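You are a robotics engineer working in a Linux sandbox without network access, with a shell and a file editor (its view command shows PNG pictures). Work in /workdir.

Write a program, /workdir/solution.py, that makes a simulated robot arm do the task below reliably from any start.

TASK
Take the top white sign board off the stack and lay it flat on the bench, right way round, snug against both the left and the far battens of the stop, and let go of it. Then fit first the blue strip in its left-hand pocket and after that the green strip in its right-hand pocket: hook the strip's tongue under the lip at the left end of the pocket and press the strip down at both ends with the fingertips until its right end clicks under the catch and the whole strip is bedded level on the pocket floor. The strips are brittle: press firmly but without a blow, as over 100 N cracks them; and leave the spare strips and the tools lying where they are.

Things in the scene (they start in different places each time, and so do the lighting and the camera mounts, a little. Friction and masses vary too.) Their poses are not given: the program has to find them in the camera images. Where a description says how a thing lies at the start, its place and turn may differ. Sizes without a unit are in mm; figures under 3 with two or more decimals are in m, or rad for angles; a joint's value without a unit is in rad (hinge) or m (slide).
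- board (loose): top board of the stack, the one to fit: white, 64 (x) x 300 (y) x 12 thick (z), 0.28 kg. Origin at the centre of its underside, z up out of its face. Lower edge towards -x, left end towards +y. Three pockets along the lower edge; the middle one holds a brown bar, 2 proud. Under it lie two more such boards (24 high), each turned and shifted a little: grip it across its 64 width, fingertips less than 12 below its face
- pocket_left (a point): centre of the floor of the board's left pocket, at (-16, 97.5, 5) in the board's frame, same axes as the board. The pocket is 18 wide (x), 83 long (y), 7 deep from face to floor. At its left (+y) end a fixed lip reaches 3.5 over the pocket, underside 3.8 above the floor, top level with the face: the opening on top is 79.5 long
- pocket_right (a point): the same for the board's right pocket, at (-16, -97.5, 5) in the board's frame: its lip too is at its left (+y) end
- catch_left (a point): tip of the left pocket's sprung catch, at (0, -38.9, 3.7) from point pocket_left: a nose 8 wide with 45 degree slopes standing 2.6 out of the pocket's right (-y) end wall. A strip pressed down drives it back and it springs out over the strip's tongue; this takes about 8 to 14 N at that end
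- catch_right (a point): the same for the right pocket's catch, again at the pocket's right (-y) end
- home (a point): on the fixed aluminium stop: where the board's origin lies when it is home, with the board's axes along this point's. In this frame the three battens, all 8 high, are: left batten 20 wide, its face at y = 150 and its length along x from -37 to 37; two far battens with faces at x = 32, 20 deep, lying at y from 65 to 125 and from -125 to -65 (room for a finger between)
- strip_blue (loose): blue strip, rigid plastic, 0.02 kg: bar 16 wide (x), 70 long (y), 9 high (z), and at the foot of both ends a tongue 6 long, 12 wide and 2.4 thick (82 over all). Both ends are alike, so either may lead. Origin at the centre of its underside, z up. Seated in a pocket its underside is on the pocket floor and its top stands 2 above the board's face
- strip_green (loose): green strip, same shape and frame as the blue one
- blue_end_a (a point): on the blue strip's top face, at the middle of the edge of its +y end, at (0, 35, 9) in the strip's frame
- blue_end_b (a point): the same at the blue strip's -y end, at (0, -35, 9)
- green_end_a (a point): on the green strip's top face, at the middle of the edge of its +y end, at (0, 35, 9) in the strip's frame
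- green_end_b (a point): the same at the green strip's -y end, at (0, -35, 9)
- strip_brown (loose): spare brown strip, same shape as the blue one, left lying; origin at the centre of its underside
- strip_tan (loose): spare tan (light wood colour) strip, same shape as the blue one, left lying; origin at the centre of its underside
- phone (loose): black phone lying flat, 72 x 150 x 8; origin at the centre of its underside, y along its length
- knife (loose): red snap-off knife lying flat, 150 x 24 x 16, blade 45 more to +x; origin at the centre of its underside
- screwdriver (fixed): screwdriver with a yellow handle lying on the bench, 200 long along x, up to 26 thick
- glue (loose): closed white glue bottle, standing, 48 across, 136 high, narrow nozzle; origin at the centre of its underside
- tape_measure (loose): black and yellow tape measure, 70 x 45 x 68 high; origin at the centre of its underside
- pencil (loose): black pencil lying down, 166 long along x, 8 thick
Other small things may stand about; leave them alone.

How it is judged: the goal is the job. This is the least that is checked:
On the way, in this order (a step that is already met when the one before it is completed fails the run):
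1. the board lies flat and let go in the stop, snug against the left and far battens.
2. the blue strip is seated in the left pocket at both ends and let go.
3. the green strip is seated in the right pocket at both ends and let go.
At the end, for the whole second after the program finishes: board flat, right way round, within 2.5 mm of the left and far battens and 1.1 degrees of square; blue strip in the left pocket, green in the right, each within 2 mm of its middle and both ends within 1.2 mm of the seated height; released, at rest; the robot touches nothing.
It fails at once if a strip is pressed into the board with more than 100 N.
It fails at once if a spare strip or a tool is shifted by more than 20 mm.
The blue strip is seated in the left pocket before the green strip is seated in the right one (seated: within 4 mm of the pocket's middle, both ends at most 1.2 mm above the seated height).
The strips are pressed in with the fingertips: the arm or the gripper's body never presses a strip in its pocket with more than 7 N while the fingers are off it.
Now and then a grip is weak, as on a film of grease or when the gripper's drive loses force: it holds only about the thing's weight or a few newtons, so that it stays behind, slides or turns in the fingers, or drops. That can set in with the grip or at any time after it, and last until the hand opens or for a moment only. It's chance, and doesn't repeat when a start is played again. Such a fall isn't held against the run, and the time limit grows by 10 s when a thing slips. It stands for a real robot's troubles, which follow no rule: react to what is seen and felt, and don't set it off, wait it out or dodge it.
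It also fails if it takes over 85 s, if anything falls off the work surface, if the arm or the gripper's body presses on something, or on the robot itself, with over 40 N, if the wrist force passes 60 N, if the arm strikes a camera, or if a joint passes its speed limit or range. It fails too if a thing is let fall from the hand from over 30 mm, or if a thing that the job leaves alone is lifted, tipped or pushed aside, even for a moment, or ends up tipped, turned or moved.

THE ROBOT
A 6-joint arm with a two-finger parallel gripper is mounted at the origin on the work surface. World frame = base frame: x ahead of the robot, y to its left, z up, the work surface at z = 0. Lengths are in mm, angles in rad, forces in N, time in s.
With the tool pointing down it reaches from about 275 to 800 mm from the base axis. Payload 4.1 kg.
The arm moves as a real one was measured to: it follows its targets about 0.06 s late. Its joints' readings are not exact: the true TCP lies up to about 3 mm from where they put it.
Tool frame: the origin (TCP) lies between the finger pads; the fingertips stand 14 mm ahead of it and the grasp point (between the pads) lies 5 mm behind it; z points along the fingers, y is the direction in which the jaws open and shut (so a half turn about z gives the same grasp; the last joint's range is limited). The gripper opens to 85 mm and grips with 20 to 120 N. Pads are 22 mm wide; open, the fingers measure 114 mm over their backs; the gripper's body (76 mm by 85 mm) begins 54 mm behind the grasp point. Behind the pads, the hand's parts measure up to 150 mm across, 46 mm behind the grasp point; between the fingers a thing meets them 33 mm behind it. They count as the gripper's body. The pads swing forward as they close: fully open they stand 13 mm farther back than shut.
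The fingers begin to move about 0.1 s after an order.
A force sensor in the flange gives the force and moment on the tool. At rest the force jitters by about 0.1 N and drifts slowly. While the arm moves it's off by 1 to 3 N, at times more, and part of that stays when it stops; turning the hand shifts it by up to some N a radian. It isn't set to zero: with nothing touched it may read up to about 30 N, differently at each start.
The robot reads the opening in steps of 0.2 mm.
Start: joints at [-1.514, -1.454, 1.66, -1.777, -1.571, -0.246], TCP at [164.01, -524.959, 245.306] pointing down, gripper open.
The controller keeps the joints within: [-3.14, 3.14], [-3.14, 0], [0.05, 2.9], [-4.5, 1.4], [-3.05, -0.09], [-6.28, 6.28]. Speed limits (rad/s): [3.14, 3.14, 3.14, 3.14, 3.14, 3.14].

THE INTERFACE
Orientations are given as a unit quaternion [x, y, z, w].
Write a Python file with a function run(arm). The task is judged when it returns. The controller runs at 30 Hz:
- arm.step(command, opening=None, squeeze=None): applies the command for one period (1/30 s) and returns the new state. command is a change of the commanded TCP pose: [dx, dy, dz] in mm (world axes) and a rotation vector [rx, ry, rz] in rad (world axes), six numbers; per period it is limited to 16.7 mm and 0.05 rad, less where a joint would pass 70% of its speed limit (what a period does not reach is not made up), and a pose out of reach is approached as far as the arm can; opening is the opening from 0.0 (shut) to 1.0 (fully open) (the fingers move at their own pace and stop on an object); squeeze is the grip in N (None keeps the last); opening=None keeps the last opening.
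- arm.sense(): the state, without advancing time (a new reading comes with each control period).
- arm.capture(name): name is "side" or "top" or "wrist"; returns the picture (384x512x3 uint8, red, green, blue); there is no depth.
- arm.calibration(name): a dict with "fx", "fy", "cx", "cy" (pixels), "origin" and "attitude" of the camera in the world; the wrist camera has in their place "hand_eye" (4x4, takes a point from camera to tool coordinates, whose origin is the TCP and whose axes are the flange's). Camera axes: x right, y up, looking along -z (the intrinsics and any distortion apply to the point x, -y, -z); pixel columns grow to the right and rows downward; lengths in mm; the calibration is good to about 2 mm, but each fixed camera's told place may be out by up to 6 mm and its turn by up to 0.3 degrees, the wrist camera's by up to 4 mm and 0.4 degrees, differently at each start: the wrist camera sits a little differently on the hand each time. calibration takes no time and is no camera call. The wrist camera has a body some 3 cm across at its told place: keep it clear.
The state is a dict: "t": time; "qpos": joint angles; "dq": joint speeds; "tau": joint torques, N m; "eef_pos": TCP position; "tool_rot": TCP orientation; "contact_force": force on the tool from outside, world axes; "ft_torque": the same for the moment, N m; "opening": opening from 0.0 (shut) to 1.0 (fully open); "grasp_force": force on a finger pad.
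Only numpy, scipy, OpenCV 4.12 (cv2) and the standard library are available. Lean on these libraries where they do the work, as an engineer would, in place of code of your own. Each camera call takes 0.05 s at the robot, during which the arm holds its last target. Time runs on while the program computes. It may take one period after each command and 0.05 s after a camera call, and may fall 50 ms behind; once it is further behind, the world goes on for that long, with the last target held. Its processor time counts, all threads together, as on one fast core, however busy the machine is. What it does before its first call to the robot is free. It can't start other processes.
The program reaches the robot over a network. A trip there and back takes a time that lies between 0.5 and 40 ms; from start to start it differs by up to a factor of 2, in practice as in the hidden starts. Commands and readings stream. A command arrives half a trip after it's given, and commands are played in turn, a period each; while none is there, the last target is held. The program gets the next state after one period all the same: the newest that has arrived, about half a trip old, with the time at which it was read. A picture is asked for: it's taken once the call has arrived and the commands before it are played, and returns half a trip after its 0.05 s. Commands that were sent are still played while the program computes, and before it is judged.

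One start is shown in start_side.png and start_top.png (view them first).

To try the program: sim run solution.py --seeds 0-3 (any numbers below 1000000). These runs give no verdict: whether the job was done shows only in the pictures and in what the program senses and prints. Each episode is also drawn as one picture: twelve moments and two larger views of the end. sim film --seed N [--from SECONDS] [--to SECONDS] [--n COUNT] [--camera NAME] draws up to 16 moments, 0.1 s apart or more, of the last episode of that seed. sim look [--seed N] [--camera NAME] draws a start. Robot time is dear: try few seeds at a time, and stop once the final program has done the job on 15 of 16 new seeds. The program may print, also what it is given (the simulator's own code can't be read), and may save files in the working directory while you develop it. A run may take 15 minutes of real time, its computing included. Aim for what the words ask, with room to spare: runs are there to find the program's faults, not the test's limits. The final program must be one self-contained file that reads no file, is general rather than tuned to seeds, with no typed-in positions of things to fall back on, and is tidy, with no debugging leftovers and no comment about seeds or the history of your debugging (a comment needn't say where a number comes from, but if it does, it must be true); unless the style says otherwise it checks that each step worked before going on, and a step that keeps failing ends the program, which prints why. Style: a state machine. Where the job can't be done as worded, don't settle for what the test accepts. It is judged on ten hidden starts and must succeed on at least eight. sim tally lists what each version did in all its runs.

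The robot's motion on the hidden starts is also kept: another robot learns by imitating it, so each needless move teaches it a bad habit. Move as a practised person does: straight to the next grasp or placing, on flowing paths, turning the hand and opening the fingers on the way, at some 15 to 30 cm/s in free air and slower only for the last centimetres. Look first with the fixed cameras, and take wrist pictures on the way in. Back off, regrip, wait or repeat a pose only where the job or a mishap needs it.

View /workdir/start_side.png

View /workdir/start_top.png

```bash
cd /workdir; ls -la; sim --help; nproc; python3 -c "import cv2,scipy,numpy;print(cv2.__version__,scipy.__version__,numpy.__version__)"
```

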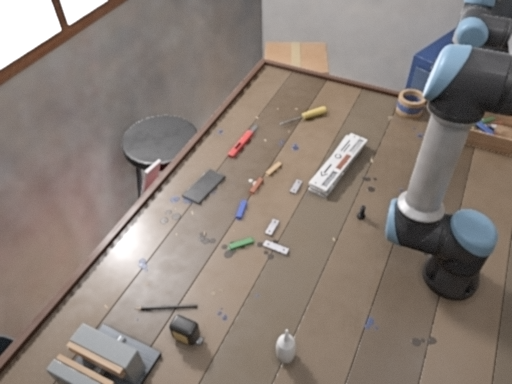

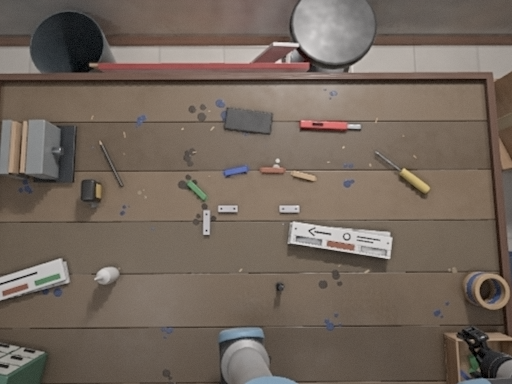

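```text
total 512
drwxr-xr-x  3 agent agent   4096 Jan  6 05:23 .
drwxr-xr-x 23 root  root    4096 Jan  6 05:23 ..
drwxr-xr-x  2 agent agent   4096 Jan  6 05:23 pics
-rw-r--r--  1 agent agent 257151 Jan  1  1970 start_side.png
-rw-r--r--  1 agent agent 252421 Jan  1  1970 start_top.png
usage: sim [-h] {run,look,film,tally} ...

positional arguments:
  {run,look,film,tally}

options:
  -h, --help            show this help message and exit
4
4.12.0 1.16.1 2.3.5
```

```bash
cd /workdir; for c in run look film tally; do sim $c --help; done; ls pics; sim look --seed 1 --camera top;  sim look --seed 1 --camera wrist; ls pics; python3 -c "
import cv2
a=cv2.imread('start_top.png')[140:280,160:420];cv2.imwrite('pics/z.png',cv2.resize(a,None,fx=5,fy=5,interpolation=cv2.INTER_CUBIC))"
```

View /workdir/pics/z.png

```text
usage: sim run [-h] [--seeds SEEDS] [--film] program

positional arguments:
  program

options:
  -h, --help     show this help message and exit
  --seeds SEEDS
  --film
usage: sim look [-h] [--seed SEED] [--camera CAMERA]

options:
  -h, --help       show this help message and exit
  --seed SEED
  --camera CAMERA
usage: sim film [-h] [--seed SEED] [--from START] [--to STOP] [--n N]
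                [--camera CAMERA]

options:
  -h, --help       show this help message and exit
  --seed SEED
  --from START
  --to STOP
  --n N
  --camera CAMERA
usage: sim tally [-h] [program]

positional arguments:
  program

options:
  -h, --help  show this help message and exit
picture: /workdir/pics/look_1.png
picture: /workdir/pics/look_2.png
look_1.png
look_2.png
```

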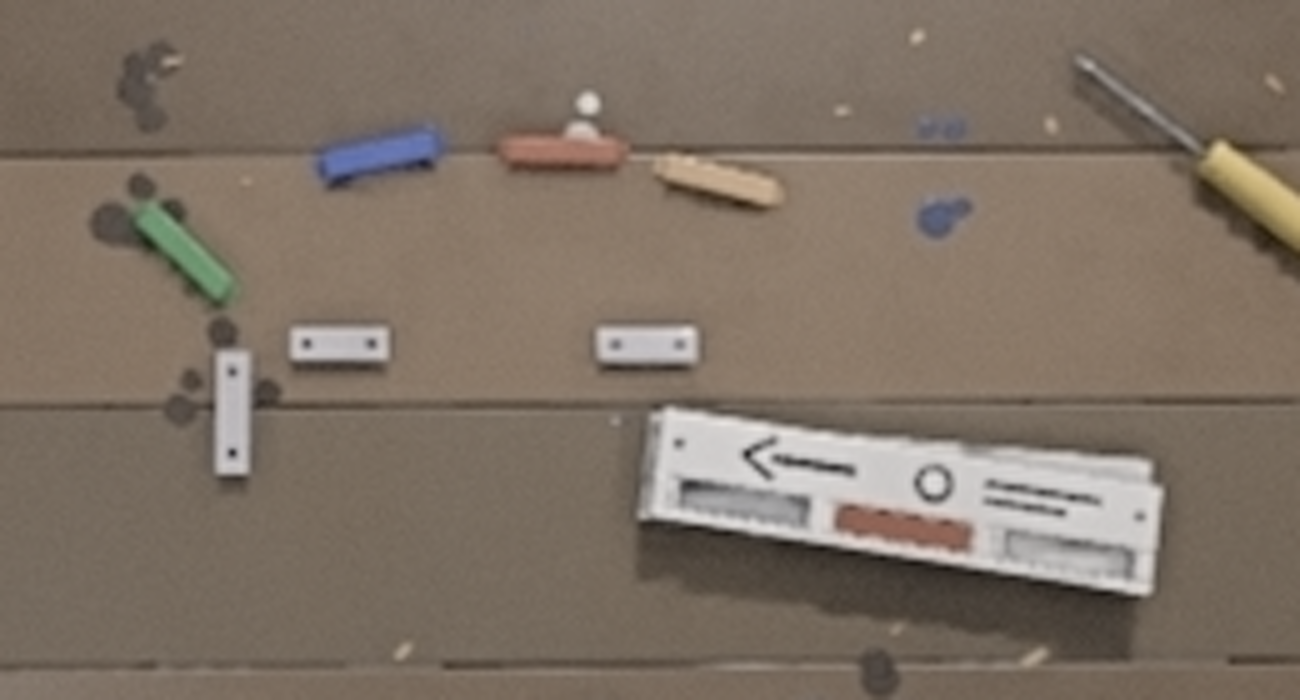

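```bash
cd /workdir; for s in 2 3 4 5 6 7 8 9; do sim look --seed $s --camera top; done; python3 -c "
import cv2,numpy as np
L=[cv2.imread(f'pics/look_{i}.png') for i in [1,3,4,5,6,7,8,9,10]];print(L[0].shape)
L=[cv2.resize(a,(640,480)) for a in L]
cv2.imwrite('pics/z.png',np.vstack([np.hstack(L[i:i+3]) for i in (0,3,6)]))"
```

View /workdir/pics/z.png

View /workdir/pics/look_2.png

```text
picture: /workdir/pics/look_3.png
picture: /workdir/pics/look_4.png
picture: /workdir/pics/look_5.png
picture: /workdir/pics/look_6.png
picture: /workdir/pics/look_7.png
picture: /workdir/pics/look_8.png
picture: /workdir/pics/look_9.png
picture: /workdir/pics/look_10.png
(384, 512, 3)
```

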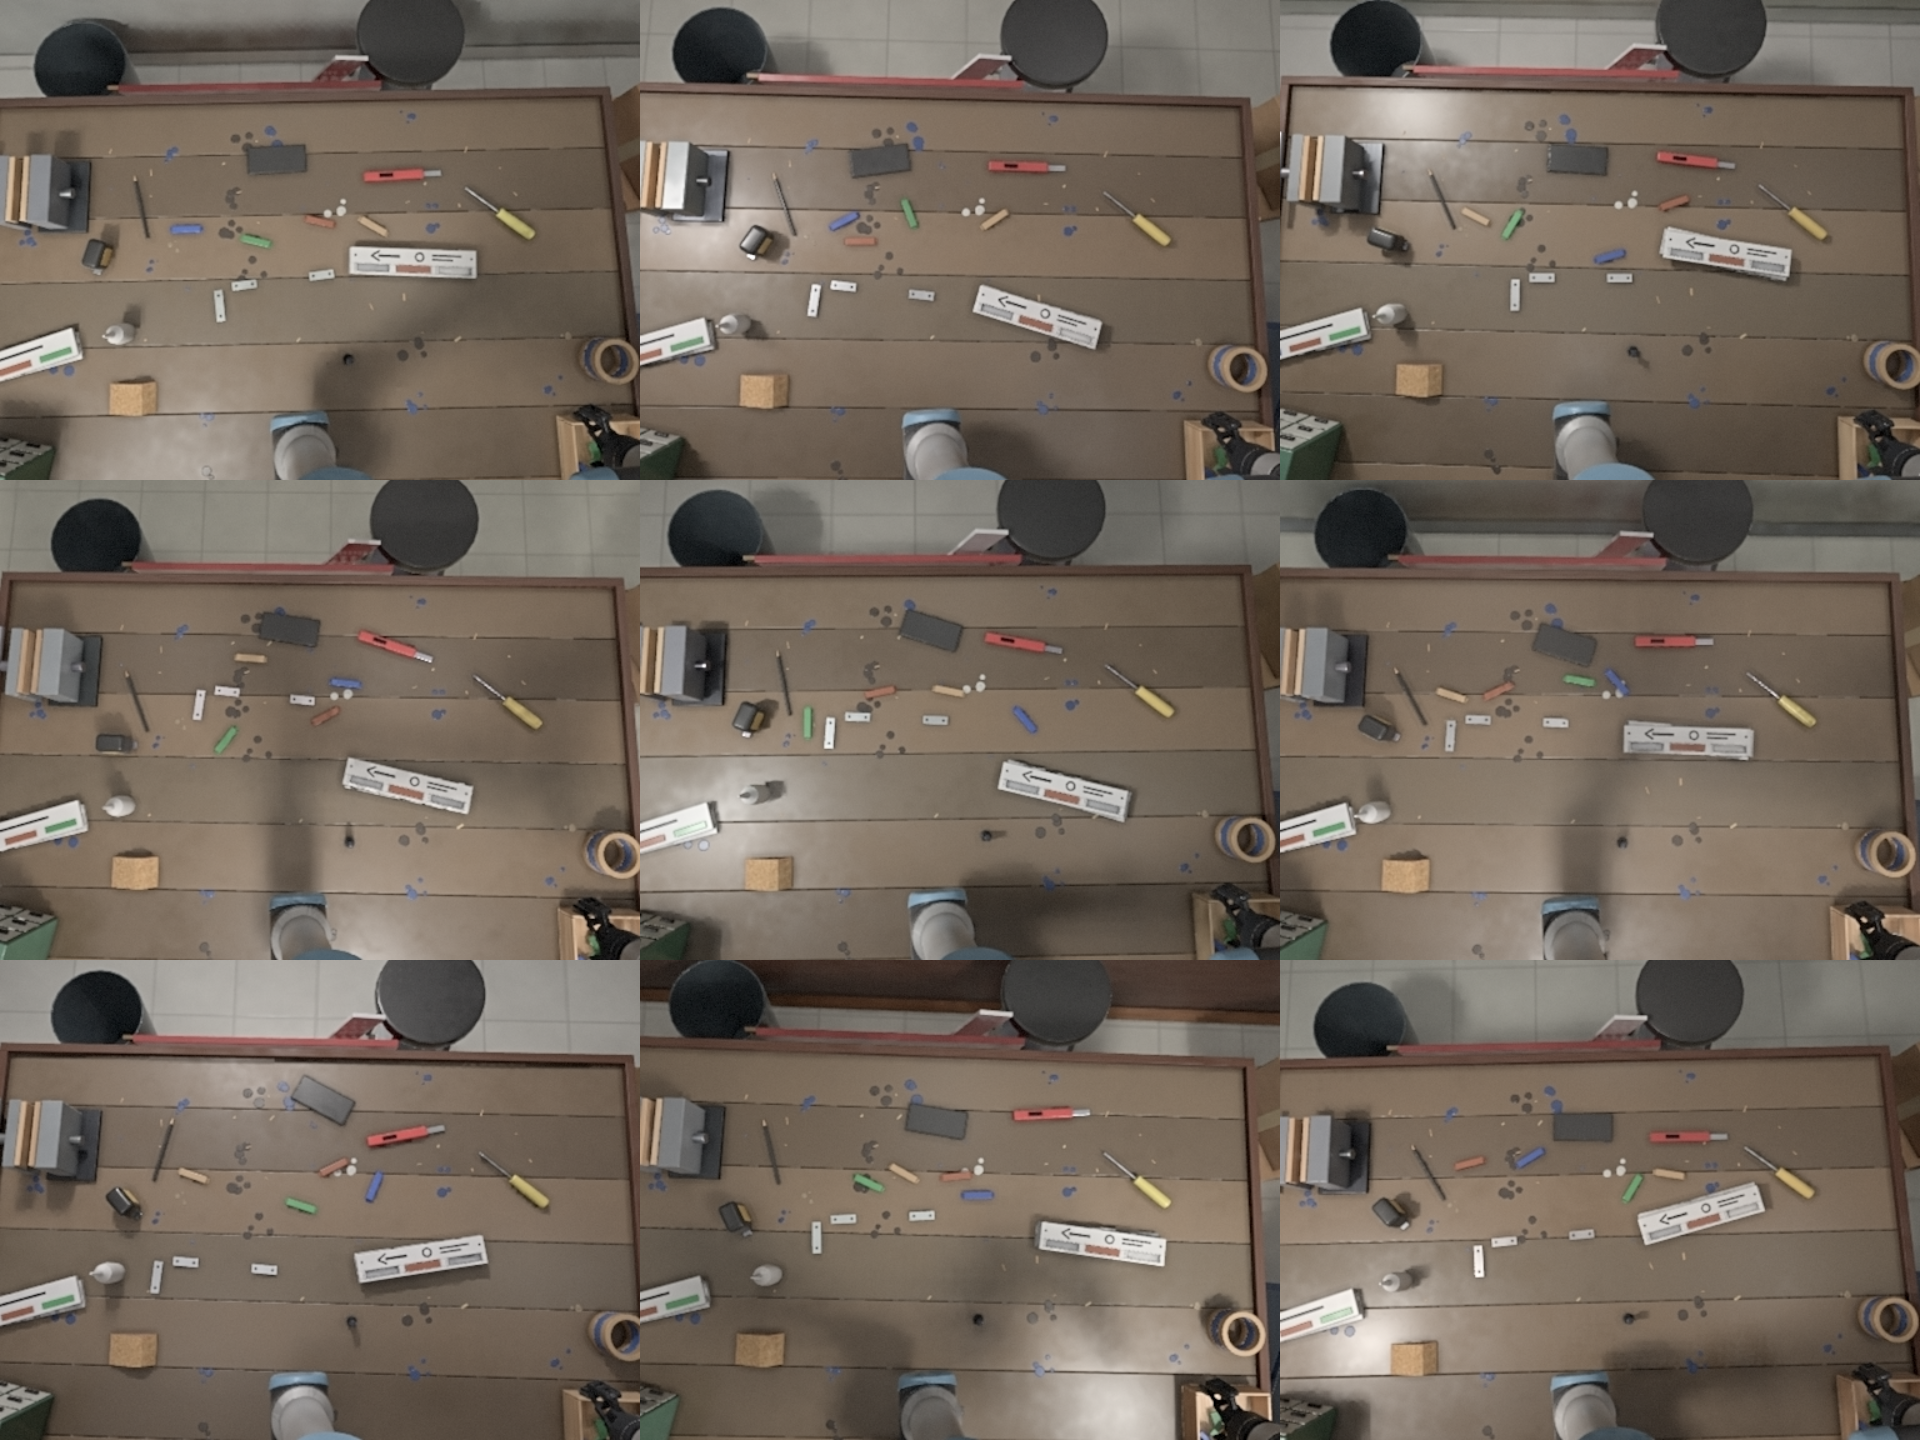

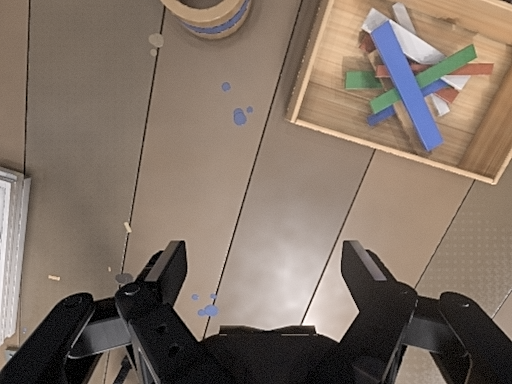

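```bash
cd /workdir; mkdir -p data; cat > probe0.py <<'E'
import numpy as np, pickle, time, os
def run(arm):
    d={n:(arm.capture(n),arm.calibration(n)) for n in ('top','side','wrist')}
    d['s']=arm.sense()
    k=len([f for f in os.listdir('data') if f.startswith('start')])
    import hashlib
    pickle.dump(d,open('data/start_%s.pkl'%hashlib.md5(d['top'][0].tobytes()).hexdigest()[:6],'wb'))
    np.set_printoptions(precision=3,suppress=True)
    for n in ('top','side','wrist'): print(n,d[n][1])
    print(d['s'])
E
sim run probe0.py --seeds 0-1; ls data
```

```text
seed 0: ran (1.47 s)
  peaks (forces smoothed over 0.04 s; joint_speed as a share of its limit): {'wrist_N': 0.01, 'joint_speed': 0.0}
  printed:
    top {'fx': 391.4831444894029, 'fy': 391.4831444894029, 'cx': 246.00343608818133, 'cy': 186.12259921825105, 'origin': array([ 440.963,  -18.772, 1183.638]), 'attitude': array([-0.045,  0.047,  0.708, -0.703])}
    side {'fx': 455.7306051944508, 'fy': 455.7306051944508, 'cx': 264.3335552745848, 'cy': 194.87717232909134, 'origin': array([ 185.907,  837.124, 1063.934]), 'attitude': array([-0.076,  0.358,  0.906, -0.212])}
    wrist {'fx': 264.95585458357044, 'fy': 264.95585458357044, 'cx': 259.09936583086505, 'cy': 188.82974941856853, 'hand_eye': array([[   0.001,    0.953,    0.302,   75.539],
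           [   1.   ,   -0.001,   -0.   ,   -6.069],
           [  -0.   ,    0.302,   -0.953, -127.926],
           [   0.   ,    0.   ,    0.   ,    1.   ]])}
    {'t': 0.1667, 'qpos': array([-1.514, -1.453,  1.66 , -1.777, -1.571, -0.246]), 'dq': array([-0.   , -0.   ,  0.002,  0.002,  0.001,  0.001]), 'tau': array([  0.013, -28.021, -22.707,  -2.524,   0.011,  -0.009]), 'eef_pos': array([ 164.007, -524.973,  245.298]), 'tool_rot': array([ 0.806, -0.592,  0.   ,  0.   ]), 'contact_force': array([ 2.499,  4.073, -6.705]), 'ft_torque': array([ 0.144, -0.018,  0.04 ]), 'grasp_force': 0.0, 'opening': 0.999344262295082}
seed 1: ran (1.47 s)
  peaks (forces smoothed over 0.04 s; joint_speed as a share of its limit): {'wrist_N': 0.01, 'joint_speed': 0.0}
  printed:
    top {'fx': 391.4831444894029, 'fy': 391.4831444894029, 'cx': 246.00343608818133, 'cy': 186.12259921825105, 'origin': array([ 423.457,   -8.199, 1204.698]), 'attitude': array([-0.05 ,  0.049,  0.712, -0.698])}
    side {'fx': 455.7306051944508, 'fy': 455.7306051944508, 'cx': 264.3335552745848, 'cy': 194.87717232909134, 'origin': array([ 185.474,  851.453, 1078.352]), 'attitude': array([-0.083,  0.355,  0.911, -0.192])}
    wrist {'fx': 264.95585458357044, 'fy': 264.95585458357044, 'cx': 259.09936583086505, 'cy': 188.82974941856853, 'hand_eye': array([[   0.001,    0.953,    0.302,   75.54 ],
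           [   1.   ,   -0.001,   -0.   ,   -6.072],
           [  -0.   ,    0.302,   -0.953, -127.929],
           [   0.   ,    0.   ,    0.   ,    1.   ]])}
    {'t': 0.1667, 'qpos': array([-1.514, -1.454,  1.66 , -1.777, -1.571, -0.246]), 'dq': array([-0.001,  0.   , -0.001, -0.   ,  0.001, -0.002]), 'tau': array([ -0.029, -28.019, -22.692,  -2.528,  -0.009,   0.01 ]), 'eef_pos': array([ 164.004, -524.96 ,  245.309]), 'tool_rot': array([ 0.806, -0.592,  0.   ,  0.   ]), 'contact_force': array([ 0.436, -4.049, -1.819]), 'ft_torque': array([ 0.013, -0.002,  0.009]), 'grasp_force': 0.0, 'opening': 0.999344262295082}
2 run
start_28f684.pkl
start_6d50a8.pkl
```

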